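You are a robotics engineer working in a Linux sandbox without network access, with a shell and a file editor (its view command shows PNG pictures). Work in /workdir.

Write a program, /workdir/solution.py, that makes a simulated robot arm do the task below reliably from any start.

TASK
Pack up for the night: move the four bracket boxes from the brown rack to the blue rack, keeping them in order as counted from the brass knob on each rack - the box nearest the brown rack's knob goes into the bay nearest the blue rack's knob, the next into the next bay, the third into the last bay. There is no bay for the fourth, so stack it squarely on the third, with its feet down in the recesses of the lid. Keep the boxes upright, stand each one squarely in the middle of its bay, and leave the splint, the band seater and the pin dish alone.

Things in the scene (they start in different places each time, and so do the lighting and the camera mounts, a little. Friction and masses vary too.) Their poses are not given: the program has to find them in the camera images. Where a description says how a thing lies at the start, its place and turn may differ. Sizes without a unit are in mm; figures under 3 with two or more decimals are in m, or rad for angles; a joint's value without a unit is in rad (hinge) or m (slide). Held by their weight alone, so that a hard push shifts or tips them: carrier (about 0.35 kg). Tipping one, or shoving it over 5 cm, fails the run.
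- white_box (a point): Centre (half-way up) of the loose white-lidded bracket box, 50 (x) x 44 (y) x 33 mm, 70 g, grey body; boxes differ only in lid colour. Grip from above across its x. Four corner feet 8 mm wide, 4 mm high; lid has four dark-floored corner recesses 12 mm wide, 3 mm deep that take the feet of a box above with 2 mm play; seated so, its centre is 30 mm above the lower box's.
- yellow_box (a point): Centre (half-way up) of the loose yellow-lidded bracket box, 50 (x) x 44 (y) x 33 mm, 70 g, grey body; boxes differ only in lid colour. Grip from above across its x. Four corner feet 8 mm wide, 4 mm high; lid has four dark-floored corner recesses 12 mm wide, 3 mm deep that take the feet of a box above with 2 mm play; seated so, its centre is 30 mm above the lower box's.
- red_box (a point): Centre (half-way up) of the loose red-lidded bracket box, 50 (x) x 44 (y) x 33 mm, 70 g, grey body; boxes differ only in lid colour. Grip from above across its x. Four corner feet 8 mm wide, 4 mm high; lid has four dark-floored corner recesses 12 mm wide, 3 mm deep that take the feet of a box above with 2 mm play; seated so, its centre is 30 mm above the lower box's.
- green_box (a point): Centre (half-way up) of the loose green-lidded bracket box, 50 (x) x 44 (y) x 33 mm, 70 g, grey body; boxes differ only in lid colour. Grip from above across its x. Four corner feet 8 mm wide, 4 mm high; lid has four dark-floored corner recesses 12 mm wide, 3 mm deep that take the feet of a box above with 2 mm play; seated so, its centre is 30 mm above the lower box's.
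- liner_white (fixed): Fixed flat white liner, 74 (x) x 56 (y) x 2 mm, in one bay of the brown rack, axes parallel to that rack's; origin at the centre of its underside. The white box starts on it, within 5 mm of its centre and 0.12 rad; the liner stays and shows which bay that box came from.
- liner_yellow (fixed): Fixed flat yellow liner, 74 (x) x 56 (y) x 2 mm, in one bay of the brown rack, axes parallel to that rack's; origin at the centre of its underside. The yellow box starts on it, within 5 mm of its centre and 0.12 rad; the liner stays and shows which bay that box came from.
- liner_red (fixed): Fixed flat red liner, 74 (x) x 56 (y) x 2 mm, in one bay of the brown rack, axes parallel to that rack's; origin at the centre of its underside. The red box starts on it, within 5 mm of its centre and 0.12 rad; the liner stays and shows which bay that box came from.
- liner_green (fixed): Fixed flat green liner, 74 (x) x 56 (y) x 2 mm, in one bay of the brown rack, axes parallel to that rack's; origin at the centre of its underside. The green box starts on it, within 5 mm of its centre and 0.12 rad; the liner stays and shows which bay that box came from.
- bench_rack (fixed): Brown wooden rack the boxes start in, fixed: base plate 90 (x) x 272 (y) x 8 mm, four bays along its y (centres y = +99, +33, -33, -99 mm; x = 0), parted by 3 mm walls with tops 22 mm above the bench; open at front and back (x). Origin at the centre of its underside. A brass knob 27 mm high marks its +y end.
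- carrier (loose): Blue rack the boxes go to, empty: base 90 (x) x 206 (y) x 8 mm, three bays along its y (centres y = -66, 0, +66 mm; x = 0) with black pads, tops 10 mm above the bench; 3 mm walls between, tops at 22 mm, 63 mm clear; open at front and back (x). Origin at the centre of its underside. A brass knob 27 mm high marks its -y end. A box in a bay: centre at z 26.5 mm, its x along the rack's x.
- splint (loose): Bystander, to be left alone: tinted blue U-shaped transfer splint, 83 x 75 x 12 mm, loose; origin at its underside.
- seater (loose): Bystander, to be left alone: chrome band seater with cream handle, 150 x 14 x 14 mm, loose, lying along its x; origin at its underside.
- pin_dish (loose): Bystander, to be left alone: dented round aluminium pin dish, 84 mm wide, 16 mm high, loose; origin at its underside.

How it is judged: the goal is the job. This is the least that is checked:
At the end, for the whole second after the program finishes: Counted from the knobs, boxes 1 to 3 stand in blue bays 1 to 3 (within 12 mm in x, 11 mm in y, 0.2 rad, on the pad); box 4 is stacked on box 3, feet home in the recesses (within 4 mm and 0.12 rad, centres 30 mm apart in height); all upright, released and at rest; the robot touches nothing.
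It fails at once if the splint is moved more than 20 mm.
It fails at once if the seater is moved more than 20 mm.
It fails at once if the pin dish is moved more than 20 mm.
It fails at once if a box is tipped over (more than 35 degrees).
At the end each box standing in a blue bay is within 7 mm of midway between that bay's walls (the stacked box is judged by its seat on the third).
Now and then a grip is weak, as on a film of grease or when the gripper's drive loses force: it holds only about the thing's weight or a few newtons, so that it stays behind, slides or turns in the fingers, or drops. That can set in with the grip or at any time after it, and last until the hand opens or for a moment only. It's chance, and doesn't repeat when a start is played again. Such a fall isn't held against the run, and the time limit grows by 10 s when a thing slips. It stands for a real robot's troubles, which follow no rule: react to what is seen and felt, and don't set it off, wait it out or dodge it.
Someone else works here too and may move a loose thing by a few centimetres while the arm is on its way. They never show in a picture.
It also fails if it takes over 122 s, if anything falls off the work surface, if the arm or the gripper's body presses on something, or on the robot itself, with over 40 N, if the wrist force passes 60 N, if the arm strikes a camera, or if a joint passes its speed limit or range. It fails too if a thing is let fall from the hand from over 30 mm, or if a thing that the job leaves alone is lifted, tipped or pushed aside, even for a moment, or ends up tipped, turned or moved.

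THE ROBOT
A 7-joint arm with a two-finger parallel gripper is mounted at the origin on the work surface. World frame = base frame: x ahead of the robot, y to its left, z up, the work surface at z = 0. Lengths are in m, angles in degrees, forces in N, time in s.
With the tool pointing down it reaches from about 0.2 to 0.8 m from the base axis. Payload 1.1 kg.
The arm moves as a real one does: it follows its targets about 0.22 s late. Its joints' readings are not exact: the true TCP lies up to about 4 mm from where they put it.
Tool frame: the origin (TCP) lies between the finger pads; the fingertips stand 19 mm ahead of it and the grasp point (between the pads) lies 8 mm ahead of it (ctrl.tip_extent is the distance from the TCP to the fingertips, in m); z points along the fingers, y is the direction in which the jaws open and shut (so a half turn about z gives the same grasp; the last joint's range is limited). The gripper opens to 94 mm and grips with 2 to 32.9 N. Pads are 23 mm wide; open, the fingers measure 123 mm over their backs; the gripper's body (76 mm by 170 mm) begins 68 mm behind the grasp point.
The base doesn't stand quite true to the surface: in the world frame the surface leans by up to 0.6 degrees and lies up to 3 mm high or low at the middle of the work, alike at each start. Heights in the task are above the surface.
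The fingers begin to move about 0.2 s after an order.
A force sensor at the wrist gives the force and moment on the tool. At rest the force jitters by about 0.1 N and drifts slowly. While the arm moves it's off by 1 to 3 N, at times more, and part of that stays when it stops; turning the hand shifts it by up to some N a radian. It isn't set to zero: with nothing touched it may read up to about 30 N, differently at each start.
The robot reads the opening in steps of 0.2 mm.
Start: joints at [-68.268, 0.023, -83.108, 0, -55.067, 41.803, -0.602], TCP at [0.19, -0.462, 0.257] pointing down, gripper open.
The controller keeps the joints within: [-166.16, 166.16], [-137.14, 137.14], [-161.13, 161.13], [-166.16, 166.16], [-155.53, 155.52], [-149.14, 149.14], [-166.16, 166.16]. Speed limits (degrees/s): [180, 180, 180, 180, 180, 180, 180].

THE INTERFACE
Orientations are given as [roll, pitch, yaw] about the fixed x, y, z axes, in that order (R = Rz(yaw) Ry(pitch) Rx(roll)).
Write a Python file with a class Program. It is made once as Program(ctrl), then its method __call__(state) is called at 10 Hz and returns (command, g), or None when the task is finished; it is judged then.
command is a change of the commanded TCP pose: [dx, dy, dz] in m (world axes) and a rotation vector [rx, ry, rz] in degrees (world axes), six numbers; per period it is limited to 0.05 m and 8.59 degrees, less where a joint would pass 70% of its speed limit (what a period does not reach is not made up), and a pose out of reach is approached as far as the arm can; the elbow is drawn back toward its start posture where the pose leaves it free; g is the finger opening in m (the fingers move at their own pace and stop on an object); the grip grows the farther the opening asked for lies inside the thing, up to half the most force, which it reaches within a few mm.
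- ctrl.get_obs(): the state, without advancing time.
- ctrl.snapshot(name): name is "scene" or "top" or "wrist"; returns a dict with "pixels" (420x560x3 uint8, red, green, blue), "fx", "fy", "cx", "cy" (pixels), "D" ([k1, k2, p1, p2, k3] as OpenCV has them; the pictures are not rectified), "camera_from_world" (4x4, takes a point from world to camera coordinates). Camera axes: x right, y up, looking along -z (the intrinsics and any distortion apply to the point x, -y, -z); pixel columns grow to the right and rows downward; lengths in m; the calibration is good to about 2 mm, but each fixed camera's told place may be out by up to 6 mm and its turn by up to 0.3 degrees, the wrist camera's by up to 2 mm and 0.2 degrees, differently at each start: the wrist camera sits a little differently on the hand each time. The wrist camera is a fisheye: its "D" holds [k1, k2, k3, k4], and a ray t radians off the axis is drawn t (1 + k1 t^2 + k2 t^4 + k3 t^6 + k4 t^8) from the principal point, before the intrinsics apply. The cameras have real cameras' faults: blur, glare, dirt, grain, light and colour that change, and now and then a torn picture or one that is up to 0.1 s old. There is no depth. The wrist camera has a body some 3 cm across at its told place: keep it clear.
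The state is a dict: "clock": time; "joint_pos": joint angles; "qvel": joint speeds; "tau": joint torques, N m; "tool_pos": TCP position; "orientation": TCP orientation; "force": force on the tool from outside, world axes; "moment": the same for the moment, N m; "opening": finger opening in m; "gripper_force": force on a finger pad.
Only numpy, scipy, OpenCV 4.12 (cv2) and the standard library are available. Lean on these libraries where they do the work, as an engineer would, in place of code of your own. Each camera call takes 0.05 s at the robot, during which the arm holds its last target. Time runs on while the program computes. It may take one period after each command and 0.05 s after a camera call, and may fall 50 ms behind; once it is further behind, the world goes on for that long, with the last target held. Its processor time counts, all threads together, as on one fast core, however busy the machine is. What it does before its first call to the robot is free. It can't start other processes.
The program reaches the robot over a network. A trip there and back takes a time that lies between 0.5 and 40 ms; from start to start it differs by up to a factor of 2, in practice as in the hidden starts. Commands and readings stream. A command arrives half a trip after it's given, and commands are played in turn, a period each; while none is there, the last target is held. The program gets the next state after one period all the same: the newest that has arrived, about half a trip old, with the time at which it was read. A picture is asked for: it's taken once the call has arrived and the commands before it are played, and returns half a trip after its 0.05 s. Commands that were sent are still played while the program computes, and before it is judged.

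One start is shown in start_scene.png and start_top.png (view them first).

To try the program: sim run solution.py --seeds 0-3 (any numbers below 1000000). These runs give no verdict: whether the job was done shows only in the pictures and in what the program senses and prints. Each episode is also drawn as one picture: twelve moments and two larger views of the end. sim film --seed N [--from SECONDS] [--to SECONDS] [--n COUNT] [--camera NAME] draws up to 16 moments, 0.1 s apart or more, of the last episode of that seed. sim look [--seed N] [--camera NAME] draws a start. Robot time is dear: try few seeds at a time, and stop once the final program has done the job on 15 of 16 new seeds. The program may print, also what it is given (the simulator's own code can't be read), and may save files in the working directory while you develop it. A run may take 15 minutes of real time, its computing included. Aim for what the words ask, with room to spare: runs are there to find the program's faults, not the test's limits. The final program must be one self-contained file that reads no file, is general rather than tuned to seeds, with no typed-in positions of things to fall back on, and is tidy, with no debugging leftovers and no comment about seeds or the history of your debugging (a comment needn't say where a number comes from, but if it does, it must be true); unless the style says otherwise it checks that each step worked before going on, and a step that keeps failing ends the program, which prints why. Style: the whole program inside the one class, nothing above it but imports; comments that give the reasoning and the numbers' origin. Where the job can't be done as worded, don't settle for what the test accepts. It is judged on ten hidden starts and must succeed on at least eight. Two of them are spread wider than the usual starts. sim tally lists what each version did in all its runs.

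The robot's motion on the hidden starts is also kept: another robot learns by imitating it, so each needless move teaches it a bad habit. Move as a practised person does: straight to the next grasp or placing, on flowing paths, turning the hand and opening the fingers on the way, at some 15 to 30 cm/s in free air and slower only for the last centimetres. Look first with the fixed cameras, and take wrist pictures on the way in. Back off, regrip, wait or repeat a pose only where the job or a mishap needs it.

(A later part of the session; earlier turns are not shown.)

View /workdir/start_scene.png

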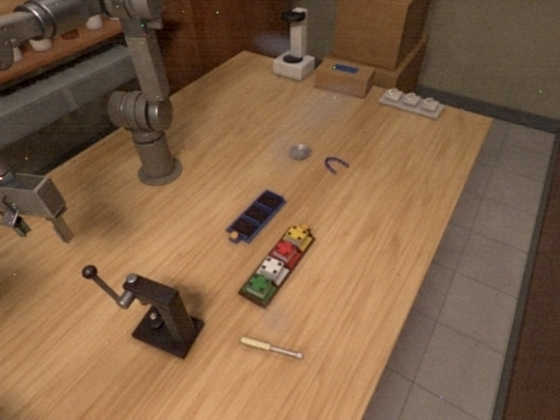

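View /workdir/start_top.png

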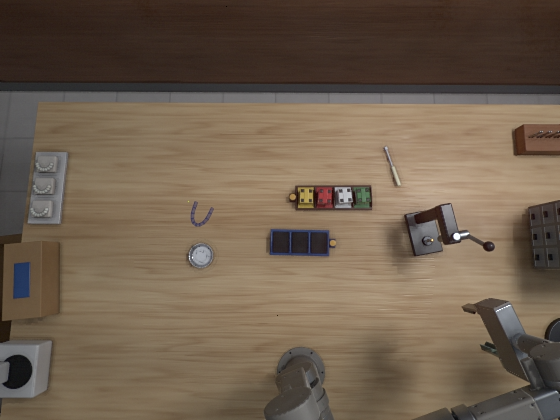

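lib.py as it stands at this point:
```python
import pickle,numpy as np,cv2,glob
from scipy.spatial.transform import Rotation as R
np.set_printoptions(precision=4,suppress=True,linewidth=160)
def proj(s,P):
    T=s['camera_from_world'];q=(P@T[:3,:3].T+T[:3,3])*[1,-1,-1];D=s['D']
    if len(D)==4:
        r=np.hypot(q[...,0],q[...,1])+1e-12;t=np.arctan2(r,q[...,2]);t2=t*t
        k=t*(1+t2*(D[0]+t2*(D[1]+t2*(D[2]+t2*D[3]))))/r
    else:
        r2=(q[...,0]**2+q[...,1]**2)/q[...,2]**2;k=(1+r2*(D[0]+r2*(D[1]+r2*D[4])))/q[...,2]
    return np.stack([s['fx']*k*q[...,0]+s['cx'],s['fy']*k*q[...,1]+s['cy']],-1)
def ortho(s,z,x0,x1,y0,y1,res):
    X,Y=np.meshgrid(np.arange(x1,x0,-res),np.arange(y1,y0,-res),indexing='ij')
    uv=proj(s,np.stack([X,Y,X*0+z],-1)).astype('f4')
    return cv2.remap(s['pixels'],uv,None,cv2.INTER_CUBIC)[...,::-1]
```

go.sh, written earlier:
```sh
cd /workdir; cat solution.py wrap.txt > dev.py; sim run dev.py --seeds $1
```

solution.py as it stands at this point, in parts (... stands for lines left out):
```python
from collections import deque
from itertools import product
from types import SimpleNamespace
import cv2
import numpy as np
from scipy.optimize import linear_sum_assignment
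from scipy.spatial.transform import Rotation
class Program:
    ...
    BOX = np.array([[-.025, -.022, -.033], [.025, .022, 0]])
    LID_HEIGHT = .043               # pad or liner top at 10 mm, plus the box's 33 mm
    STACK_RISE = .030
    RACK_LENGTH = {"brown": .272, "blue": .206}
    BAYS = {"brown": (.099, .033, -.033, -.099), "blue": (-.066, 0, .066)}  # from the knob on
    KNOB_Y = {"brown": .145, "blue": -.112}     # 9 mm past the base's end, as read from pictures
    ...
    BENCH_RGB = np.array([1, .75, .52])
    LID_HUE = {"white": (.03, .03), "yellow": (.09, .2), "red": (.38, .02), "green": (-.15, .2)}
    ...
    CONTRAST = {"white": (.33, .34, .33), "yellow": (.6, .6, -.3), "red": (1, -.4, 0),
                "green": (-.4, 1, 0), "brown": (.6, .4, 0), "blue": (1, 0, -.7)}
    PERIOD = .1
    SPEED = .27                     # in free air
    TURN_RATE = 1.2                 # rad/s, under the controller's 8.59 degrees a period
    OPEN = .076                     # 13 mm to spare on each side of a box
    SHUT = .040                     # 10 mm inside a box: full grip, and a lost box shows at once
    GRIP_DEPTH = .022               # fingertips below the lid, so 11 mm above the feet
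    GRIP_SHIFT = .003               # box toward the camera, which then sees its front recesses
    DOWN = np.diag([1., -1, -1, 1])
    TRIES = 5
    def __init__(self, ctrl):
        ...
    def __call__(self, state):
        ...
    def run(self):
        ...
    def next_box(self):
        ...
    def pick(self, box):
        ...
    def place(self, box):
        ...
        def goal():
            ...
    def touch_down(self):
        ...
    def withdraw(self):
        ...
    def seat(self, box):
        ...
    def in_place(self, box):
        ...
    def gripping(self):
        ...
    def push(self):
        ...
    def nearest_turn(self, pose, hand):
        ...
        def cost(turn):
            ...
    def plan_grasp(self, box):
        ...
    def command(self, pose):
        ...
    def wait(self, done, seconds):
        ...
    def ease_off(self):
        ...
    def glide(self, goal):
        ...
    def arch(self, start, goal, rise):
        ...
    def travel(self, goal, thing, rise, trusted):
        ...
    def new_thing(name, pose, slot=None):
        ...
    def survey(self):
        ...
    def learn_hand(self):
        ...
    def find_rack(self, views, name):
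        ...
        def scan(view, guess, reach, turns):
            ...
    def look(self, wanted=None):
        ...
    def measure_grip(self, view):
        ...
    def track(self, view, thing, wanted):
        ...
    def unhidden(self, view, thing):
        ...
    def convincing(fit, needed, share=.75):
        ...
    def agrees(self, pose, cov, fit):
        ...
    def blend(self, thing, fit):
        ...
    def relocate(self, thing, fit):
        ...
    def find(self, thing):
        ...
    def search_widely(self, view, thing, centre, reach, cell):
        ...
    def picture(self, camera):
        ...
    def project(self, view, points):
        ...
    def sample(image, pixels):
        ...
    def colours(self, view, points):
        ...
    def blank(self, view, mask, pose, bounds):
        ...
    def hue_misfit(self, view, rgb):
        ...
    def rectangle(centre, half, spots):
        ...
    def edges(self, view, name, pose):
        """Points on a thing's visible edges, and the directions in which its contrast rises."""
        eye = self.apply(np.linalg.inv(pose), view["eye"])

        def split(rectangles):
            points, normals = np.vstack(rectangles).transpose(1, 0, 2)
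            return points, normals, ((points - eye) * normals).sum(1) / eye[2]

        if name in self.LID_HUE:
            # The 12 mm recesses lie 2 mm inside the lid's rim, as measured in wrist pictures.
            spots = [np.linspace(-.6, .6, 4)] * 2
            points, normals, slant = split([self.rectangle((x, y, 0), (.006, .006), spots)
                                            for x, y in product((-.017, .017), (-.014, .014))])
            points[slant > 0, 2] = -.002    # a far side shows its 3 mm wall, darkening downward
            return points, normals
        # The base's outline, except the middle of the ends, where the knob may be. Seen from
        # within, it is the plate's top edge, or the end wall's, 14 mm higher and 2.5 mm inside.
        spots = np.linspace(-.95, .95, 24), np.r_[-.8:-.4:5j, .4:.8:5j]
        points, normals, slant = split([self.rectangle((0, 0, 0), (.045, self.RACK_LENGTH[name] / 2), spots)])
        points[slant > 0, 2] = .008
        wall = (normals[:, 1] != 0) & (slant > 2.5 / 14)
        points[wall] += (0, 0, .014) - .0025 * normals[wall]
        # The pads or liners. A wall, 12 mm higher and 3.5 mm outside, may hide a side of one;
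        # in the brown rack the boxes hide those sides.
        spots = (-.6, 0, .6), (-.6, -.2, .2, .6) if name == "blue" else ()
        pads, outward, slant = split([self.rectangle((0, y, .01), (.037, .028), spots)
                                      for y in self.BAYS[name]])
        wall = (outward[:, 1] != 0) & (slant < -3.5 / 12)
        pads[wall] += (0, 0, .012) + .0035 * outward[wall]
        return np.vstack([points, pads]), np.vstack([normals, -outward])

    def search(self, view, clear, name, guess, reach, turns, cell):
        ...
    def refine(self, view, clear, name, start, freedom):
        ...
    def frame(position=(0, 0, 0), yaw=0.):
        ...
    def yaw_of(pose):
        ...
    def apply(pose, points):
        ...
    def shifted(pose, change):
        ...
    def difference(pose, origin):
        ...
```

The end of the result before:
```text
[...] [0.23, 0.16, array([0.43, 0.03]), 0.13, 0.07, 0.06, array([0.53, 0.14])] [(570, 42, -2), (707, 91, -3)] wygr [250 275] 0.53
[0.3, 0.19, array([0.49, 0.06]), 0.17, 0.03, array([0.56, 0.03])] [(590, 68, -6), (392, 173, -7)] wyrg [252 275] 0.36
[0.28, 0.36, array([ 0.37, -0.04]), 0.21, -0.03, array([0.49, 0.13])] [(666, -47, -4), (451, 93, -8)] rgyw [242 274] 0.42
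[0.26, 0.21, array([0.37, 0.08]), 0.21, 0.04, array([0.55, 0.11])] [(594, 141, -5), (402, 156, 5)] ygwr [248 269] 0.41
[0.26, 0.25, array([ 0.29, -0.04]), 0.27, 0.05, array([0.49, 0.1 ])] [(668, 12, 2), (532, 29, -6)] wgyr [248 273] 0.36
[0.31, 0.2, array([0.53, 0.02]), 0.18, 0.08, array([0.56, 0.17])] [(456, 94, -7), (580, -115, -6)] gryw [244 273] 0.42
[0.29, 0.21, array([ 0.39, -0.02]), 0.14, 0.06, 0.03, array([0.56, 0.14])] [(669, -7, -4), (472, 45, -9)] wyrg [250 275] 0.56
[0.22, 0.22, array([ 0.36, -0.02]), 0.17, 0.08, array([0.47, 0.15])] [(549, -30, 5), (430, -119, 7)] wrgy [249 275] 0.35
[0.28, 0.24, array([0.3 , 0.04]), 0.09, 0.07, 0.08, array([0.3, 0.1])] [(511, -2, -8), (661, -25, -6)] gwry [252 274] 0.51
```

```bash
cd /workdir; python3 - <<'E'
s=open('solution.py').read()
s=s.replace("""        # The pads or liners. A wall""","""        if name == "blue" and "tool" not in view:
            return points, normals          # the fixed cameras cannot make out the pads
        # The pads or liners. A wall""")
open('solution.py','w').write(s)
E
time bash go.sh 0-1
```

```text
seed 0: ran (30.99 s, 0.74 s of it while the program computed)
  peaks (forces smoothed over 0.04 s; joint_speed as a share of its limit): {'wrist_N': 10.27, 'joint_speed': 0.33}
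  printed:
    Packed, from the knob: white, red, yellow, green
    log 389202 final [('white', '[ 1.6 -2.2 -0.8] 0.6 t0.1'), ('red', '[ 0.7 -1.3 -2.2] 0.7 t0.0'), ('yellow', '[-0.4  1.7 -1.4] -0.2 t0.0'), ('green', '[ 0.4  0.2 -0.7] -0.3 t0.0')]
seed 1: ran (35.53 s, 0.85 s of it while the program computed)
  peaks (forces smoothed over 0.04 s; joint_speed as a share of its limit): {'wrist_N': 19.22, 'joint_speed': 0.28}
  printed:
    23.9 s, red box: it slipped out of the fingers
    24.6 reloc red [579.4 -74.6  78.8] 1.1 t0.4 -> [578.7 -73.8  44.6] 1.3 t0.0
    29.7 s, red box: not seated (lost sight)
    30.7 reloc green [413.5 194.4  45.2] -2.0 t0.0 -> [413.5 194.5  44.7] -2.0 t0.0
    Packed, from the knob: yellow, white, green, red
    log 587961 final [('yellow', '[-0.8  1.3 -0. ] -0.4 t0.1'), ('white', '[-0.6  1.7  0.9] -0.3 t0.1'), ('green', '[-0.2  1.  -0.6] -0.3 t0.0'), ('red', '[0.2 0.2 0.6] -0.4 t0.0')]
seed 0 drawn, picture: /workdir/pics/film_17_0.png
seed 1 drawn, picture: /workdir/pics/film_17_1.png
2 run

real	2m0.038s
user	0m0.032s
sys	0m0.008s
```

View /workdir/pics/film_17_1.png

```bash
cd /workdir; cat > ev.py <<'E'
from lib import *
import sys
log,pics,ev=pickle.load(open(f'd/run{sys.argv[1]}.pkl','rb'))
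a,b=float(sys.argv[2]),float(sys.argv[3])
L=[(float(e.split()[0]),e) for e in ev]
if len(sys.argv)>4: L+=[(st['clock']+.006,f"   {st['clock']:.2f} cmd {np.round(T[:3,3]*1e3,1)} {np.round(st['tool_pos']*1e3,1)} F{np.round(st['force'],1)} {g} {st['opening']*1e3:.1f} {st['gripper_force']:.1f}") for st,T,g in log]
for t,e in sorted(L,key=lambda x:x[0]):
    if a<=t<=b: print(e)
E
python3 ev.py 587961 0 23; python3 ev.py 587961 22.3 25 1;  python3 ev.py 587961 27.3 36
```

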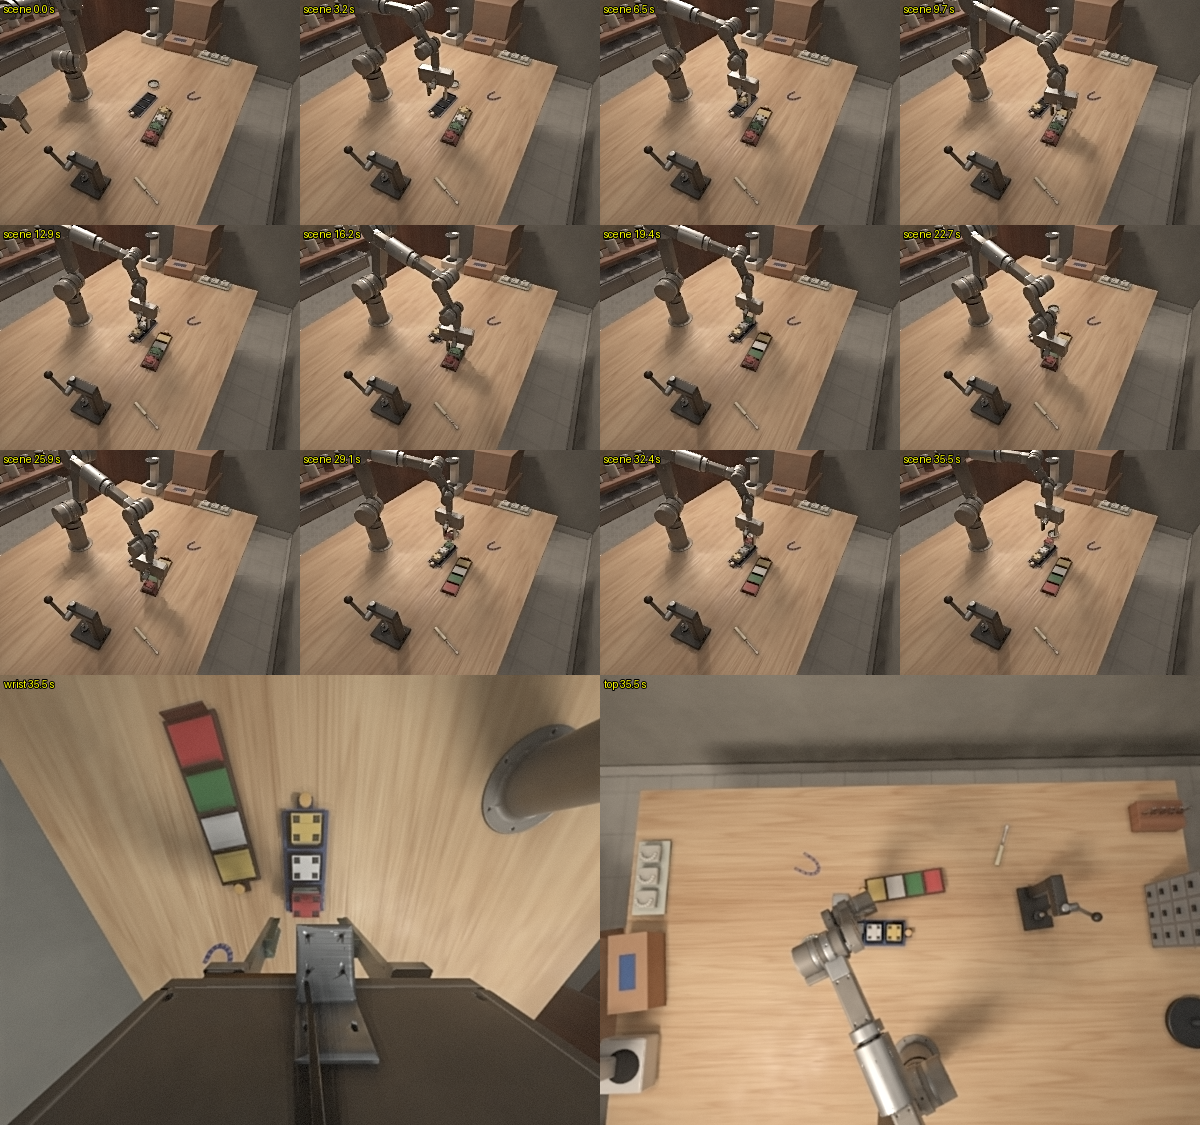

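```text
0.00 #2 TRAVEL yellow
2.70 #3  green True 56/64 fit [585.7  -4.8  36.7] 12.3 t0.0 bel [582.2  -8.4  39.4] 12.2 t0.0 tool [374. -49. 207.] 
2.70 #3  red True 64/64 fit [589.2 -73.7  37.6] 1.3 t0.0 bel [587.7 -74.7  39.3] 1.3 t0.0 tool [374. -49. 207.] 
3.28 #4 *yellow True 38/38 fit [558.1 123.8  42.9] 8.8 t0.0 bel [558.  123.8  42.8] 8.8 t0.0 tool [462.  46. 170.] 
3.28 #4  white True 64/64 fit [570.5  55.9  41.8] 13.9 t0.0 bel [570.   55.5  42.2] 13.9 t0.0 tool [462.  46. 170.] 
3.28 #4  green True 62/64 fit [582.5  -8.1  38.5] 12.2 t0.0 bel [582.2  -8.3  38.8] 12.2 t0.0 tool [462.  46. 170.] 
3.28 #4  red True 64/64 fit [586.1 -75.8  40.1] 1.5 t0.0 bel [587.2 -74.8  39.5] 1.5 t0.0 tool [462.  46. 170.] 
3.67 #5  blue True 43/60 fit [409.8 129.4   1. ] -1.7 t0.0 bel [409.7 129.6   0.6] -1.7 t0.0 tool [518.  95. 134.] 
3.67 #5 *yellow True 44/44 fit [557.2 122.   46.2] 9.0 t0.0 bel [558.1 123.   44.6] 8.9 t0.0 tool [518.  95. 134.] 
3.67 #5  white True 64/64 fit [569.1  54.5  45.4] 13.9 t0.0 bel [570.3  55.4  43.7] 13.9 t0.0 tool [518.  95. 134.] 
3.67 #5  green True 64/64 fit [580.2  -9.   42.6] 12.2 t0.0 bel [582.4  -7.8  40.2] 12.2 t0.0 tool [518.  95. 134.] 
3.67 #5  red True 64/64 fit [584.7 -76.8  41.3] 1.3 t0.0 bel [586.4 -75.8  40.1] 1.4 t0.0 tool [518.  95. 134.] 
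4.04 #6  blue True 47/74 fit [406.  128.4  -0.9] -1.3 t0.0 bel [406.3 127.9   1.1] -1.5 t0.0 tool [551. 121.  83.] 
4.04 #6 *yellow True 35/42 fit [556.9 121.8  46.6] 9.1 t0.0 bel [557.4 122.3  45.2] 9.0 t0.0 tool [551. 121.  83.] 
4.04 #6  white True 64/64 fit [568.9  54.2  46.8] 13.9 t0.0 bel [569.9  55.   44.3] 13.9 t0.0 tool [551. 121.  83.] 
4.04 #6  green True 64/64 fit [579.3  -9.6  44.2] 12.3 t0.0 bel [580.7  -8.7  41.3] 12.2 t0.0 tool [551. 121.  83.] 
4.04 #6  red True 32/32 fit [583.3 -76.7  44. ] 1.7 t0.0 bel [584.3 -76.5  41.3] 1.5 t0.0 tool [551. 121.  83.] 
4.61 #6 END arrived
4.91 #7  yellow True 30/30 fit [557.3 121.3  47.1] 9.4 t0.0 bel [557.2 121.7  46.4] 9.2 t0.0 tool [557. 125.  44.] 
4.91 #7  white True 64/64 fit [568.8  54.   48. ] 13.8 t0.0 bel [568.8  54.   47.2] 13.8 t0.0 tool [557. 125.  44.] 
4.91 #7  green True 64/64 fit [578.9  -9.7  46.9] 12.1 t0.0 bel [578.8 -10.1  45.7] 12.2 t0.0 tool [557. 125.  44.] 
5.19 #7 TRAVEL blue
5.69 #8  grip [-3.6  0.1 -3.6] 89.8 t0.0 fit 21/21 [-4.1  0.1 -4.5] 89.5 t0.0
5.69 #8 *blue True 48/71 fit [414.7 128.3   5.6] -2.1 t0.0 bel [4.116e+02 1.292e+02 1.000e-01] -1.8 t0.0 tool [551. 124.  61.] 
5.69 #8  white True 64/64 fit [568.8  53.9  48.3] 13.8 t0.0 bel [568.9  54.   47.4] 13.8 t0.0 tool [551. 124.  61.] 
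5.69 #8  green True 64/64 fit [578.8  -9.7  48.6] 12.1 t0.0 bel [579.2  -9.9  46.1] 12.1 t0.0 tool [551. 124.  61.] 
6.08 #9  grip [-3.8  0.  -3.7] 89.8 t0.0 fit 20/20 [-4.2  0.  -4.3] 89.5 t0.0
6.08 #9 *blue True 46/64 fit [409.7 128.1   1.3] -2.0 t0.0 bel [4.117e+02 1.290e+02 3.000e-01] -1.9 t0.0 tool [510. 111. 102.] 
6.08 #9  white True 57/64 fit [568.4  53.7  46.3] 13.8 t0.0 bel [568.9  53.9  46.9] 13.8 t0.0 tool [510. 111. 102.] 
6.08 #9  green True 55/64 fit [577.2 -10.6  46.3] 11.8 t0.0 bel [579.1  -9.9  46. ] 12.0 t0.0 tool [510. 111. 102.] 
6.08 #9  red True 52/60 fit [580.8 -80.7  41.9] 0.9 t0.0 bel [583.5 -78.6  42.5] 1.3 t0.0 tool [510. 111. 102.] 
6.50 #10  grip [-3.9  0.1 -3.9] 89.7 t0.0 fit 21/21 [-4.3  0.1 -4.7] 89.3 t0.0
6.50 #10 *blue False 28/35 fit [411.7 128.6   3.3] -1.9 t0.0 bel [4.117e+02 1.290e+02 3.000e-01] -1.9 t0.0 tool [441.  83.  98.] 
6.50 #10  white True 64/64 fit [570.2  54.3  45.3] 13.7 t0.1 bel [569.2  53.8  46.1] 13.8 t0.0 tool [441.  83.  98.] 
6.50 #10  green True 62/64 fit [580.7 -10.3  44.3] 11.2 t0.0 bel [579.5 -10.4  45.4] 11.7 t0.0 tool [441.  83.  98.] 
6.88 #11  grip [-3.9  0.1 -4.1] 89.6 t0.0 fit 21/21 [-4.3  0.2 -4.7] 89.2 t0.0
6.88 #11 *blue False 23/27 fit [412.2 128.7   4.4] -2.0 t0.0 bel [4.117e+02 1.290e+02 3.000e-01] -1.9 t0.0 tool [411.  69.  67.] 
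7.27 #11 END arrived
7.57 #11 TOUCH touched err [ 0.1 -0.1  1.7] push 19.0
7.57 #12  grip [-4.   0.1 -4.2] 89.6 t0.0 fit 21/21 [-4.   0.2 -4.3] 89.3 t0.0
7.95 #12 TRAVEL white
8.45 #13  yellow True 40/40 fit [409.2  64.   46.2] -2.0 t0.0 bel [409.2  63.9  47.7] -2.0 t0.0 tool [408.  66.  65.] 
8.82 #14  yellow True 48/48 fit [408.2  64.6  45.5] -2.4 t0.0 bel [409.3  64.2  46.8] -2.2 t0.0 tool [452.  64. 115.] 
8.82 #14 *white True 64/64 fit [570.   54.6  45.1] 13.8 t0.1 bel [569.7  54.2  46.1] 13.8 t0.0 tool [452.  64. 115.] 
8.82 #14  green True 59/64 fit [582.5  -9.3  44.7] 12.1 t0.0 bel [580.8  -9.4  45.5] 11.8 t0.0 tool [452.  64. 115.] 
8.82 #14  red True 61/64 fit [587.5 -77.1  43.7] 1.5 t0.0 bel [584.7 -76.9  42.3] 1.4 t0.0 tool [452.  64. 115.] 
9.21 #15 *white True 59/64 fit [568.8  54.6  46. ] 13.9 t0.1 bel [569.7  54.5  46.1] 13.8 t0.1 tool [525.  60. 116.] 
9.21 #15  green True 62/64 fit [580.4  -9.1  43.4] 12.3 t0.0 bel [580.7  -9.2  44.6] 12.0 t0.0 tool [525.  60. 116.] 
9.21 #15  red True 59/64 fit [586.  -76.8  42.8] 1.9 t0.0 bel [584.8 -76.8  42.6] 1.6 t0.0 tool [525.  60. 116.] 
9.59 #16 *white True 37/40 fit [568.5  54.4  47.3] 13.9 t0.1 bel [569.   54.4  46.1] 13.8 t0.1 tool [565.  57.  78.] 
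9.59 #16  green True 64/64 fit [579.   -9.2  46.6] 12.1 t0.0 bel [579.9  -9.2  44.7] 12.1 t0.0 tool [565.  57.  78.] 
9.59 #16  red True 64/64 fit [583.  -76.2  45. ] 1.6 t0.0 bel [583.9 -76.4  42.9] 1.6 t0.0 tool [565.  57.  78.] 
10.28 #16 END arrived
10.47 #17  white True 29/29 fit [568.7  54.3  47.1] 14.0 t0.1 bel [568.7  54.4  46.7] 13.9 t0.1 tool [568.  57.  44.] 
10.47 #17  green True 61/64 fit [578.9  -9.3  47.7] 11.9 t0.1 bel [578.8  -9.3  46.7] 12.0 t0.0 tool [568.  57.  44.] 
10.47 #17  red True 64/64 fit [582.6 -76.1  46.9] 1.4 t0.0 bel [582.5 -76.4  45.6] 1.5 t0.0 tool [568.  57.  44.] 
10.75 #17 TRAVEL blue
11.25 #18  grip [-2.8 -0.  -3.8] 89.9 t0.0 fit 18/18 [-3.1 -0.  -4.4] 89.6 t0.0
11.25 #18  green True 62/64 fit [579.   -9.4  48. ] 12.1 t0.1 bel [579.1  -9.3  46.9] 12.0 t0.0 tool [563.  57.  61.] 
11.25 #18  red True 64/64 fit [582.6 -76.   48.7] 1.2 t0.0 bel [582.8 -76.2  46. ] 1.3 t0.0 tool [563.  57.  61.] 
11.63 #19  grip [-2.9 -0.  -4. ] 89.8 t0.0 fit 18/18 [-3.3 -0.  -4.6] 89.5 t0.0
11.63 #19 *blue False 26/36 fit [410.8 129.1   3.8] -2.1 t0.0 bel [4.117e+02 1.290e+02 3.000e-01] -1.9 t0.0 tool [525.  75. 103.] 
11.63 #19  green True 63/64 fit [578.3  -9.1  44.7] 11.5 t0.0 bel [578.8  -9.4  45.9] 11.8 t0.0 tool [525.  75. 103.] 
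11.63 #19  red True 63/64 fit [580.9 -76.3  44.8] 0.7 t0.0 bel [582.5 -76.7  45.4] 1.1 t0.0 tool [525.  75. 103.] 
12.02 #20  grip [-3. -0. -4.] 89.8 t0.0 fit 19/19 [-3.2 -0.  -4.4] 89.6 t0.0
12.02 #20 *blue False 31/44 fit [412.3 128.6   5.5] -2.5 t0.0 bel [4.117e+02 1.290e+02 3.000e-01] -1.9 t0.0 tool [458. 108. 103.] 
12.02 #20  yellow True 64/64 fit [407.8  64.   45.6] -2.4 t0.0 bel [408.6  63.7  46.4] -2.3 t0.0 tool [458. 108. 103.] 
12.02 #20  green True 61/64 fit [580.2 -10.2  42.6] 11.6 t0.0 bel [579.   -9.7  44.5] 11.8 t0.0 tool [458. 108. 103.] 
12.20 #21  grip [-3.  0. -4.] 89.8 t0.0 fit 18/19 [-3.3  0.1 -4.4] 89.5 t0.0
12.20 #21 *blue True 41/47 fit [412.  128.3   4.3] -2.0 t0.0 bel [411.5 129.    2.4] -2.0 t0.0 tool [429. 122.  92.] 
12.20 #21  yellow True 64/64 fit [408.7  63.4  46.8] -2.6 t0.0 bel [408.5  63.5  46.5] -2.4 t0.0 tool [429. 122.  92.] 
12.57 #22  grip [-3.  0. -4.] 89.7 t0.0 fit 18/19 [-3.3  0.1 -4.4] 89.6 t0.0
12.57 #22 *blue True 44/52 fit [411.9 128.    3.8] -1.8 t0.0 bel [411.7 128.4   2.8] -1.9 t0.0 tool [414. 131.  74.] 
12.57 #22  yellow True 64/64 fit [409.2  63.   48. ] -2.5 t0.0 bel [408.7  63.2  46.8] -2.5 t0.0 tool [414. 131.  74.] 
12.96 #22 END arrived
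13.36 #22 TOUCH touched err [-0.1  0.4 -0.3] push 11.6
13.36 #23  grip [-3.1  0.  -4. ] 89.7 t0.0 fit 19/19 [-3.1  0.1 -4.2] 89.6 t0.0
13.36 #23  yellow True 64/64 fit [409.3  62.9  48.2] -2.2 t0.0 bel [409.2  63.   47.7] -2.4 t0.0 tool [412. 132.  44.] 
13.74 #23 TRAVEL green
14.24 #24  blue True 49/59 fit [411.7 127.6   3.9] -1.5 t0.0 bel [411.7 128.    3.1] -1.7 t0.0 tool [409. 131.  65.] 
14.24 #24  yellow True 64/64 fit [409.4  62.9  48.6] -2.3 t0.0 bel [409.4  63.   47.7] -2.3 t0.0 tool [409. 131.  65.] 
14.24 #24  white True 39/40 fit [411.3 129.8  45.8] -2.0 t0.0 bel [411.3 129.7  47.4] -1.9 t0.0 tool [409. 131.  65.] 
14.82 #25  yellow True 59/59 fit [407.5  64.7  45.7] -2.2 t0.0 bel [409.5  63.1  47. ] -2.3 t0.0 tool [485.  73. 121.] 
14.82 #25 *green True 50/64 fit [581.7 -10.1  43.6] 12.1 t0.0 bel [580.1  -9.3  44.5] 11.9 t0.0 tool [485.  73. 121.] 
14.82 #25  red True 62/64 fit [586.8 -78.8  42.9] 2.1 t0.0 bel [583.5 -76.3  44.7] 1.5 t0.0 tool [485.  73. 121.] 
15.20 #26 *green True 61/64 fit [579.2  -8.8  45.1] 12.1 t0.0 bel [580.   -9.3  44.7] 11.9 t0.0 tool [547.  23. 112.] 
15.20 #26  red True 64/64 fit [583.9 -76.5  45.5] 1.7 t0.0 bel [583.6 -76.3  45.1] 1.6 t0.0 tool [547.  23. 112.] 
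15.58 #27 *green True 32/38 fit [578.6  -8.7  47.3] 12.0 t0.1 bel [579.4  -9.2  45. ] 12.0 t0.0 tool [578.  -4.  74.] 
15.58 #27  red True 64/64 fit [583.  -75.7  47. ] 1.5 t0.0 bel [583.5 -76.2  45.3] 1.5 t0.0 tool [578.  -4.  74.] 
16.17 #27 END arrived
16.37 #28  green True 25/28 fit [578.9  -8.2  45.7] 12.2 t0.1 bel [578.9  -8.4  45.7] 12.0 t0.0 tool [579.  -6.  43.] 
16.37 #28  red True 64/64 fit [583.  -75.8  47.8] 1.3 t0.1 bel [582.9 -75.7  46.9] 1.4 t0.0 tool [579.  -6.  43.] 
16.65 #28 TRAVEL blue
17.25 #29  grip [-2.  -0.1 -3.7] 90.0 t0.0 fit 17/19 [-2.  -0.1 -3.7] 89.8 t0.0
17.25 #29  red True 64/64 fit [582.8 -75.4  47.1] 1.3 t0.1 bel [582.9 -75.5  46.8] 1.4 t0.0 tool [572.  -1.  78.] 
17.82 #30  grip [-2.1 -0.1 -3.6] 89.9 t0.0 fit 16/19 [-2.3 -0.1 -3.9] 89.6 t0.0
17.82 #30 *blue False 26/34 fit [411.2 129.    4.3] -1.9 t0.0 bel [411.7 128.    3.1] -1.7 t0.0 tool [501.  92. 107.] 
17.82 #30  yellow True 56/64 fit [406.4  64.6  44.2] -2.4 t0.0 bel [408.4  63.2  46.4] -2.3 t0.0 tool [501.  92. 107.] 
17.82 #30  red True 64/64 fit [581.9 -76.2  41.8] 0.7 t0.0 bel [581.9 -76.1  44. ] 1.2 t0.0 tool [501.  92. 107.] 
18.21 #31  grip [-2.1 -0.1 -3.6] 89.9 t0.0 fit 14/33 [-3.1  1.4  7. ] 90.1 t0.0
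18.21 #31 *blue True 47/59 fit [411.3 128.6   3.2] -2.4 t0.0 bel [411.7 128.    3.2] -2.0 t0.0 tool [450. 156. 100.] 
18.21 #31  yellow True 64/64 fit [407.1  64.   44. ] -2.7 t0.1 bel [408.2  63.   45.3] -2.5 t0.0 tool [450. 156. 100.] 
18.21 #31  white True 51/51 fit [410.4 130.   45.3] -2.2 t0.0 bel [411.  129.4  46. ] -2.1 t0.0 tool [450. 156. 100.] 
18.59 #32  grip [-2.1 -0.1 -3.6] 89.9 t0.0 fit 12/29 [-5.  -0.2  4.6] 90.2 t0.0
18.59 #32 *blue True 55/75 fit [411.8 128.1   4.5] -1.9 t0.0 bel [411.6 128.3   3.6] -2.0 t0.0 tool [420. 192.  76.] 
18.59 #32  yellow True 64/64 fit [408.6  62.8  46.2] -2.3 t0.1 bel [408.3  63.1  45.5] -2.4 t0.0 tool [420. 192.  76.] 
18.59 #32  white True 62/64 fit [411.3 128.9  48. ] -2.3 t0.0 bel [410.8 129.5  46.7] -2.2 t0.0 tool [420. 192.  76.] 
19.13 #32 END arrived
19.63 #32 TOUCH touched err [ 0.   0.1 -1.5] push 10.4
19.63 #33  grip [-2.1 -0.1 -3.6] 89.9 t0.0 fit 17/34 [-0.3  0.5 14. ] 90.2 t0.0
19.63 #33  blue True 46/53 fit [411.9 132.4   3.9] -1.8 t0.0 bel [411.7 131.5   3.4] -1.9 t0.0 tool [414. 196.  43.] 
19.63 #33  yellow True 64/64 fit [409.   62.7  48.4] -2.2 t0.1 bel [408.9  62.4  47.4] -2.3 t0.1 tool [414. 196.  43.] 
19.63 #33  white True 62/64 fit [411.4 128.7  48.4] -2.2 t0.0 bel [411.4 128.8  47.9] -2.2 t0.0 tool [414. 196.  43.] 
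20.01 #33 TRAVEL red
20.81 #34  blue True 57/61 fit [412.  125.7   4.3] -1.3 t0.0 bel [409.7 129.7   2.9] -1.6 t0.0 tool [441. 158. 105.] 
20.81 #34  yellow True 64/64 fit [409.5  61.6  47. ] -2.0 t0.1 bel [409.2  62.3  47. ] -2.2 t0.1 tool [441. 158. 105.] 
20.81 #34  white True 64/64 fit [411.3 129.1  47.4] -2.2 t0.0 bel [411.4 128.8  47.7] -2.2 t0.0 tool [441. 158. 105.] 
21.39 #35  yellow True 46/48 fit [407.8  65.2  46.9] -2.8 t0.1 bel [409.4  62.7  46.9] -2.3 t0.1 tool [510.  47. 121.] 
21.39 #35 *red True 63/64 fit [585.  -78.1  44.1] 1.5 t0.0 bel [583.3 -75.8  44.4] 1.3 t0.0 tool [510.  47. 121.] 
21.77 #36 *red True 64/64 fit [583.6 -75.9  45.7] 1.5 t0.0 bel [583.6 -75.8  45.1] 1.4 t0.0 tool [555. -23. 110.] 
22.16 #37 *red True 44/46 fit [583.  -75.   46.9] 1.4 t0.1 bel [583.4 -75.7  45.3] 1.4 t0.0 tool [581. -67.  75.] 
22.84 #37 END arrived
   22.34 cmd [583.3 -72.7  47.3] [585.  -71.4  63.2] F[-0.8 -5.3 -1.7] 0.076 76.0 0.0
   22.44 cmd [583.3 -72.7  47.3] [586.4 -72.4  58.7] F[ 0.2 -5.2 -1.3] 0.076 76.0 0.0
   22.54 cmd [583.3 -72.7  47.3] [585.3 -72.6  53.5] F[-0.4 -5.  -2. ] 0.076 76.0 0.0
   22.64 cmd [583.3 -72.7  45.3] [584.2 -72.6  50. ] F[-0.8 -5.6 -1.6] 0.076 76.0 0.0
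   22.74 cmd [583.3 -72.7  42.4] [583.9 -72.7  48.5] F[-0.4 -5.3 -1.9] 0.076 76.0 0.0
22.84 #37 END arrived
   22.84 cmd [583.3 -72.7  42.4] [583.8 -72.7  47.6] F[-0.4 -4.8 -1.6] 0.04 76.0 0.0
   22.94 cmd [583.3 -72.7  42.4] [583.8 -72.7  45.9] F[-0.3 -4.7 -1.4] 0.04 76.0 0.0
23.04 #38  red True 28/28 fit [583.2 -75.3  46.8] 1.6 t0.1 bel [583.1 -75.1  46.2] 1.5 t0.0 tool [583. -73.  43.] 
   23.04 cmd [583.3 -72.7  42.4] [583.4 -72.7  43.8] F[-0.5 -5.  -2.1] 0.04 76.0 0.0
   23.23 cmd [583.3 -72.7  42.4] [583.3 -72.7  42.4] F[-0.3 -5.  -1.8] 0.04 53.9 0.0
23.32 #38 TRAVEL green
   23.32 cmd [583.3 -72.7  44.4] [583.3 -72.7  42.4] F[-0.7 -4.9 -1.2] 0.04 50.0 16.4
   23.43 cmd [583.3 -72.7  52.4] [583.4 -72.7  42.4] F[-1.1 -4.8 -0.8] 0.04 50.0 16.5
   23.52 cmd [583.3 -72.7  66.4] [583.5 -72.7  42.3] F[-0.7 -4.9 -1.5] 0.04 50.0 5.3
   23.62 cmd [582.3 -71.1  86.2] [583.5 -72.7  42.3] F[-0.6 -5.  -1.5] 0.04 50.0 5.2
   23.73 cmd [575.7 -60.5 108.7] [580.  -72.3  43.4] F[-1.6 -5.2 -3.8] 0.04 50.0 5.2
   23.82 cmd [564.7 -43.  125.9] [578.4 -72.   54.5] F[-0.1 -5.6 -3.7] 0.04 50.0 5.2
23.93 #38 END dropped
   23.93 cmd [565.  -43.3 128.6] [579.4 -72.2  75. ] F[ 0.1 -5.8 -2.1] 0.076 43.6 0.0
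   24.02 cmd [568.3 -45.9 134.6] [576.4 -67.1  97.1] F[-0.2 -4.5 -2.7] 0.076 40.4 0.0
   24.12 cmd [574.9 -51.3 140.6] [573.  -57.9 116.2] F[-0.7 -5.2 -1. ] 0.076 40.0 0.0
   24.23 cmd [579.1 -54.6 143.4] [569.6 -51.5 125.6] F[-0.9 -4.5 -1.1] 0.076 47.0 0.0
   24.32 cmd [579.1 -54.6 143.4] [567.9 -49.5 129.9] F[-0.6 -5.7 -2.6] 0.076 65.3 0.0
   24.43 cmd [579.1 -54.6 143.4] [572.9 -50.  139. ] F[-0.1 -5.5 -1.9] 0.076 74.8 0.0
   24.52 cmd [579.1 -54.6 143.4] [577.3 -50.4 143.8] F[ 0.1 -5.  -2.1] 0.076 75.8 0.0
24.62 #39 TRAVEL red
   24.62 cmd [579.1 -56.5 142.8] [578.5 -50.5 143.8] F[-0.7 -4.8 -2.3] 0.076 76.0 0.0
   24.93 cmd [579.  -61.3 136.5] [578.8 -53.2 143.1] F[-0.5 -4.9 -2. ] 0.076 76.0 0.0
27.57 #43  grip [-3.3 -0.1 -4.2] 89.9 t0.0 fit 19/20 [-3.6 -0.1 -4.7] 89.6 t0.0
28.16 #44  grip [-3.4 -0.1 -4.3] 89.8 t0.0 fit 19/20 [-3.6 -0.2 -4.7] 89.5 t0.0
28.16 #44  yellow True 63/64 fit [406.9  65.3  42.5] -2.4 t0.1 bel [409.   62.7  45.5] -2.4 t0.1 tool [486.  85. 161.] 
28.54 #45  grip [-3.4 -0.1 -4.2] 89.8 t0.0 fit 19/20 [-3.8 -0.1 -4.7] 89.5 t0.0
28.54 #45  blue True 56/61 fit [411.4 128.3   1.8] -2.2 t0.0 bel [410.4 129.9   2.5] -1.9 t0.0 tool [444. 155. 147.] 
28.54 #45  yellow True 64/64 fit [407.5  64.   43.3] -2.5 t0.1 bel [408.6  62.4  44.8] -2.4 t0.1 tool [444. 155. 147.] 
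28.54 #45  white True 64/64 fit [410.4 130.3  43.6] -2.4 t0.0 bel [411.4 128.7  46.7] -2.3 t0.0 tool [444. 155. 147.] 
28.54 #45 *green False 32/37 fit [412.  157.3  46.1] -2.2 t0.0 bel [413.9 194.4  46.4] -2.0 t0.0 tool [444. 155. 147.] DOUBT
28.77 #46  grip [-3.5 -0.1 -4.1] 89.8 t0.0 fit 17/19 [-3.7  0.  -4.3] 89.6 t0.0
28.77 #46  blue True 60/76 fit [411.6 128.2   3.6] -1.9 t0.0 bel [410.5 129.8   2.5] -1.9 t0.0 tool [423. 185. 126.] 
28.77 #46  yellow True 64/64 fit [408.3  63.   44.7] -2.2 t0.1 bel [408.6  62.6  44.9] -2.3 t0.1 tool [423. 185. 126.] 
28.77 #46  white True 64/64 fit [411.  129.3  46.1] -2.3 t0.0 bel [411.4 128.7  46.7] -2.3 t0.0 tool [423. 185. 126.] 
28.77 #46 *green False 20/32 fit [409.9 175.8  57.1] -2.5 t0.0 bel [413.9 194.4  46.4] -2.0 t0.0 tool [423. 185. 126.] DOUBT
28.96 #47  grip [-3.5 -0.1 -4.3] 89.7 t0.0 fit 19/20 [-3.8 -0.1 -4.8] 89.5 t0.0
28.96 #47  blue True 63/80 fit [411.7 127.6   3.7] -2.0 t0.0 bel [410.8 129.2   2.6] -1.9 t0.0 tool [418. 194. 119.] 
28.96 #47  yellow True 64/64 fit [408.5  62.5  45.6] -2.4 t0.1 bel [408.4  62.7  45. ] -2.3 t0.1 tool [418. 194. 119.] 
28.96 #47  white True 64/64 fit [411.1 128.9  46.7] -2.2 t0.0 bel [411.2 128.8  46.7] -2.3 t0.0 tool [418. 194. 119.] 
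28.96 #47 *green False 20/20 fit [415.3 193.   44.1] -9.4 t0.0 bel [413.9 194.4  46.4] -2.0 t0.0 tool [418. 194. 119.] DOUBT
29.14 #48  grip [-3.6 -0.1 -4.4] 89.7 t0.0 fit 19/20 [-3.8 -0.1 -4.9] 89.5 t0.0
29.14 #48  blue True 70/80 fit [411.7 127.3   3.8] -1.8 t0.0 bel [411.4 127.9   3.1] -1.9 t0.0 tool [416. 196. 114.] 
29.14 #48  yellow True 64/64 fit [408.7  62.5  46.2] -2.2 t0.1 bel [408.5  62.5  45.4] -2.3 t0.1 tool [416. 196. 114.] 
29.14 #48  white True 64/64 fit [411.2 128.8  47.2] -2.2 t0.0 bel [411.2 128.9  46.8] -2.2 t0.0 tool [416. 196. 114.] 
29.14 #48 *green False 18/19 fit [414.  194.2  47.2] -2.9 t0.0 bel [413.9 194.4  46.4] -2.0 t0.0 tool [416. 196. 114.] DOUBT
29.32 #49  grip [-3.6 -0.1 -4.3] 89.7 t0.0 fit 18/20 [-3.7 -0.  -4.4] 89.6 t0.0
29.32 #49  blue True 68/80 fit [411.7 127.3   3.8] -1.8 t0.0 bel [411.6 127.4   3.4] -1.9 t0.0 tool [415. 196. 112.] 
29.32 #49  yellow True 64/64 fit [408.8  62.5  46.6] -2.3 t0.1 bel [408.7  62.3  45.8] -2.3 t0.1 tool [415. 196. 112.] 
29.32 #49  white True 64/64 fit [411.2 128.8  47.1] -2.1 t0.0 bel [411.2 128.8  46.9] -2.2 t0.0 tool [415. 196. 112.] 
29.32 #49 *green False 16/22 fit [415.2 192.9  44.2] -9.3 t0.0 bel [413.9 194.4  46.4] -2.0 t0.0 tool [415. 196. 112.] DOUBT
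29.51 #50  grip [-3.6 -0.1 -4.4] 89.7 t0.0 fit 19/20 [-3.8 -0.1 -4.8] 89.5 t0.0
29.51 #50  blue True 68/80 fit [411.7 127.5   3.8] -1.8 t0.0 bel [411.7 127.5   3.5] -1.8 t0.0 tool [415. 196. 112.] 
29.51 #50  yellow True 64/64 fit [408.8  62.7  47.5] -2.3 t0.1 bel [408.7  62.4  46.2] -2.3 t0.1 tool [415. 196. 112.] 
29.51 #50  white True 64/64 fit [411.2 128.8  47.4] -2.1 t0.0 bel [411.2 128.8  47. ] -2.1 t0.0 tool [415. 196. 112.] 
29.51 #50 *green False 18/33 fit [411.1 172.9  57.9] -12.5 t0.0 bel [413.9 194.4  46.4] -2.0 t0.0 tool [415. 196. 112.] DOUBT
29.69 #51  grip [-3.6 -0.1 -4.5] 89.7 t0.0 fit 19/20 [-3.8 -0.1 -4.8] 89.5 t0.0
29.69 #51  blue True 67/80 fit [411.8 127.4   3.9] -1.8 t0.0 bel [411.7 127.4   3.6] -1.8 t0.0 tool [415. 197. 112.] 
29.69 #51  yellow True 64/64 fit [408.8  62.7  47.5] -2.2 t0.1 bel [408.8  62.4  46.5] -2.2 t0.1 tool [415. 197. 112.] 
29.69 #51  white True 64/64 fit [411.2 128.8  47.2] -2.1 t0.1 bel [411.2 128.8  47. ] -2.1 t0.0 tool [415. 197. 112.] 
29.69 #51 *green False 16/22 fit [415.4 192.5  44.8] -9.9 t0.0 bel [413.9 194.4  46.4] -2.0 t0.0 tool [415. 197. 112.] DOUBT
29.69 #51 END lost sight
30.68 #52  grip [-3.6 -0.1 -4.3] 89.6 t0.0 fit 18/20 [-3.7 -0.  -4.3] 89.6 t0.0
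30.68 #52  blue True 74/87 fit [411.6 127.1   3.3] -1.9 t0.0 bel [411.6 127.2   3.5] -1.9 t0.0 tool [414. 214. 142.] 
30.68 #52  yellow True 64/64 fit [408.6  62.   45.4] -2.2 t0.1 bel [408.7  62.3  46.3] -2.2 t0.1 tool [414. 214. 142.] 
30.68 #52  white True 64/64 fit [411.1 128.7  46.6] -2.2 t0.1 bel [411.1 128.7  46.9] -2.1 t0.0 tool [414. 214. 142.] 
30.68 #52  green True 51/51 fit [413.5 194.5  44.7] -2.0 t0.0 bel [413.5 194.4  45.2] -2.0 t0.0 tool [414. 214. 142.] 
30.68 #52 TRAVEL green
31.48 #53  grip [-3.6 -0.1 -4.5] 89.6 t0.0 fit 19/20 [-3.9 -0.1 -4.9] 89.4 t0.0
31.48 #53  blue True 72/84 fit [411.7 126.9   2.9] -1.8 t0.0 bel [411.7 127.2   3.5] -1.8 t0.0 tool [414. 206. 127.] 
31.48 #53  yellow True 64/64 fit [408.7  61.8  44.9] -2.2 t0.1 bel [408.8  62.3  46.1] -2.2 t0.1 tool [414. 206. 127.] 
31.48 #53  white True 64/64 fit [411.2 128.5  46.3] -2.1 t0.1 bel [411.2 128.7  46.9] -2.1 t0.0 tool [414. 206. 127.] 
31.48 #53 *green True 31/32 fit [413.8 194.   47.7] -2.4 t0.0 bel [413.6 194.1  45.8] -2.1 t0.0 tool [414. 206. 127.] 
32.06 #53 END arrived
32.46 #53 TOUCH touched err [ 0.1 -0.1  0.5] push 13.4
32.46 #54  grip [-3.6 -0.1 -4.6] 89.6 t0.0 fit 19/20 [-3.7 -0.2 -4.8] 89.5 t0.0
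32.46 #54  blue True 66/78 fit [411.8 127.1   4.1] -1.8 t0.0 bel [411.8 127.1   3.7] -1.8 t0.0 tool [414. 198.  72.] 
32.46 #54  yellow True 64/64 fit [408.9  62.5  47.6] -2.3 t0.1 bel [408.9  62.3  46.9] -2.2 t0.1 tool [414. 198.  72.] 
32.46 #54  white True 64/64 fit [411.3 128.7  48.3] -2.2 t0.1 bel [411.3 128.7  47.6] -2.2 t0.1 tool [414. 198.  72.] 
33.64 #55  blue True 70/87 fit [411.7 126.9   3.7] -1.9 t0.0 bel [411.7 127.    3.7] -1.9 t0.0 tool [414. 198. 136.] 
33.64 #55  yellow True 64/64 fit [408.8  62.5  47.4] -2.3 t0.1 bel [408.8  62.4  46.9] -2.2 t0.1 tool [414. 198. 136.] 
33.64 #55  white True 64/64 fit [411.2 128.9  47.1] -2.3 t0.1 bel [411.2 128.9  47.6] -2.2 t0.1 tool [414. 198. 136.] 
33.64 #55 *red True 63/64 fit [413.8 194.4  76.8] -2.5 t0.0 bel [413.8 194.3  76.9] -2.4 t0.0 tool [414. 198. 136.] 
33.83 #56  blue True 69/87 fit [411.6 126.9   3. ] -1.9 t0.0 bel [411.6 126.9   3.7] -1.9 t0.0 tool [414. 198. 149.] 
33.83 #56  yellow True 64/64 fit [408.7  62.3  45.6] -2.3 t0.1 bel [408.8  62.4  46.7] -2.3 t0.1 tool [414. 198. 149.] 
33.83 #56  white True 64/64 fit [411.1 128.8  47.1] -2.3 t0.1 bel [411.2 128.8  47.5] -2.2 t0.1 tool [414. 198. 149.] 
33.83 #56 *red True 64/64 fit [413.9 194.4  77.2] -2.5 t0.0 bel [413.8 194.4  77.1] -2.4 t0.0 tool [414. 198. 149.] 
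34.01 #57  blue True 70/87 fit [411.6 127.3   3.2] -1.9 t0.0 bel [411.6 127.1   3.6] -1.9 t0.0 tool [414. 197. 151.] 
34.01 #57  yellow True 64/64 fit [408.7  62.3  45.3] -2.2 t0.1 bel [408.8  62.5  46.3] -2.3 t0.1 tool [414. 197. 151.] 
34.01 #57  white True 64/64 fit [411.1 128.9  46.5] -2.3 t0.1 bel [411.1 128.8  47.2] -2.2 t0.1 tool [414. 197. 151.] 
34.01 #57 *red True 64/64 fit [413.8 194.4  76.9] -2.7 t0.0 bel [413.8 194.4  76.9] -2.6 t0.0 tool [414. 197. 151.]
```

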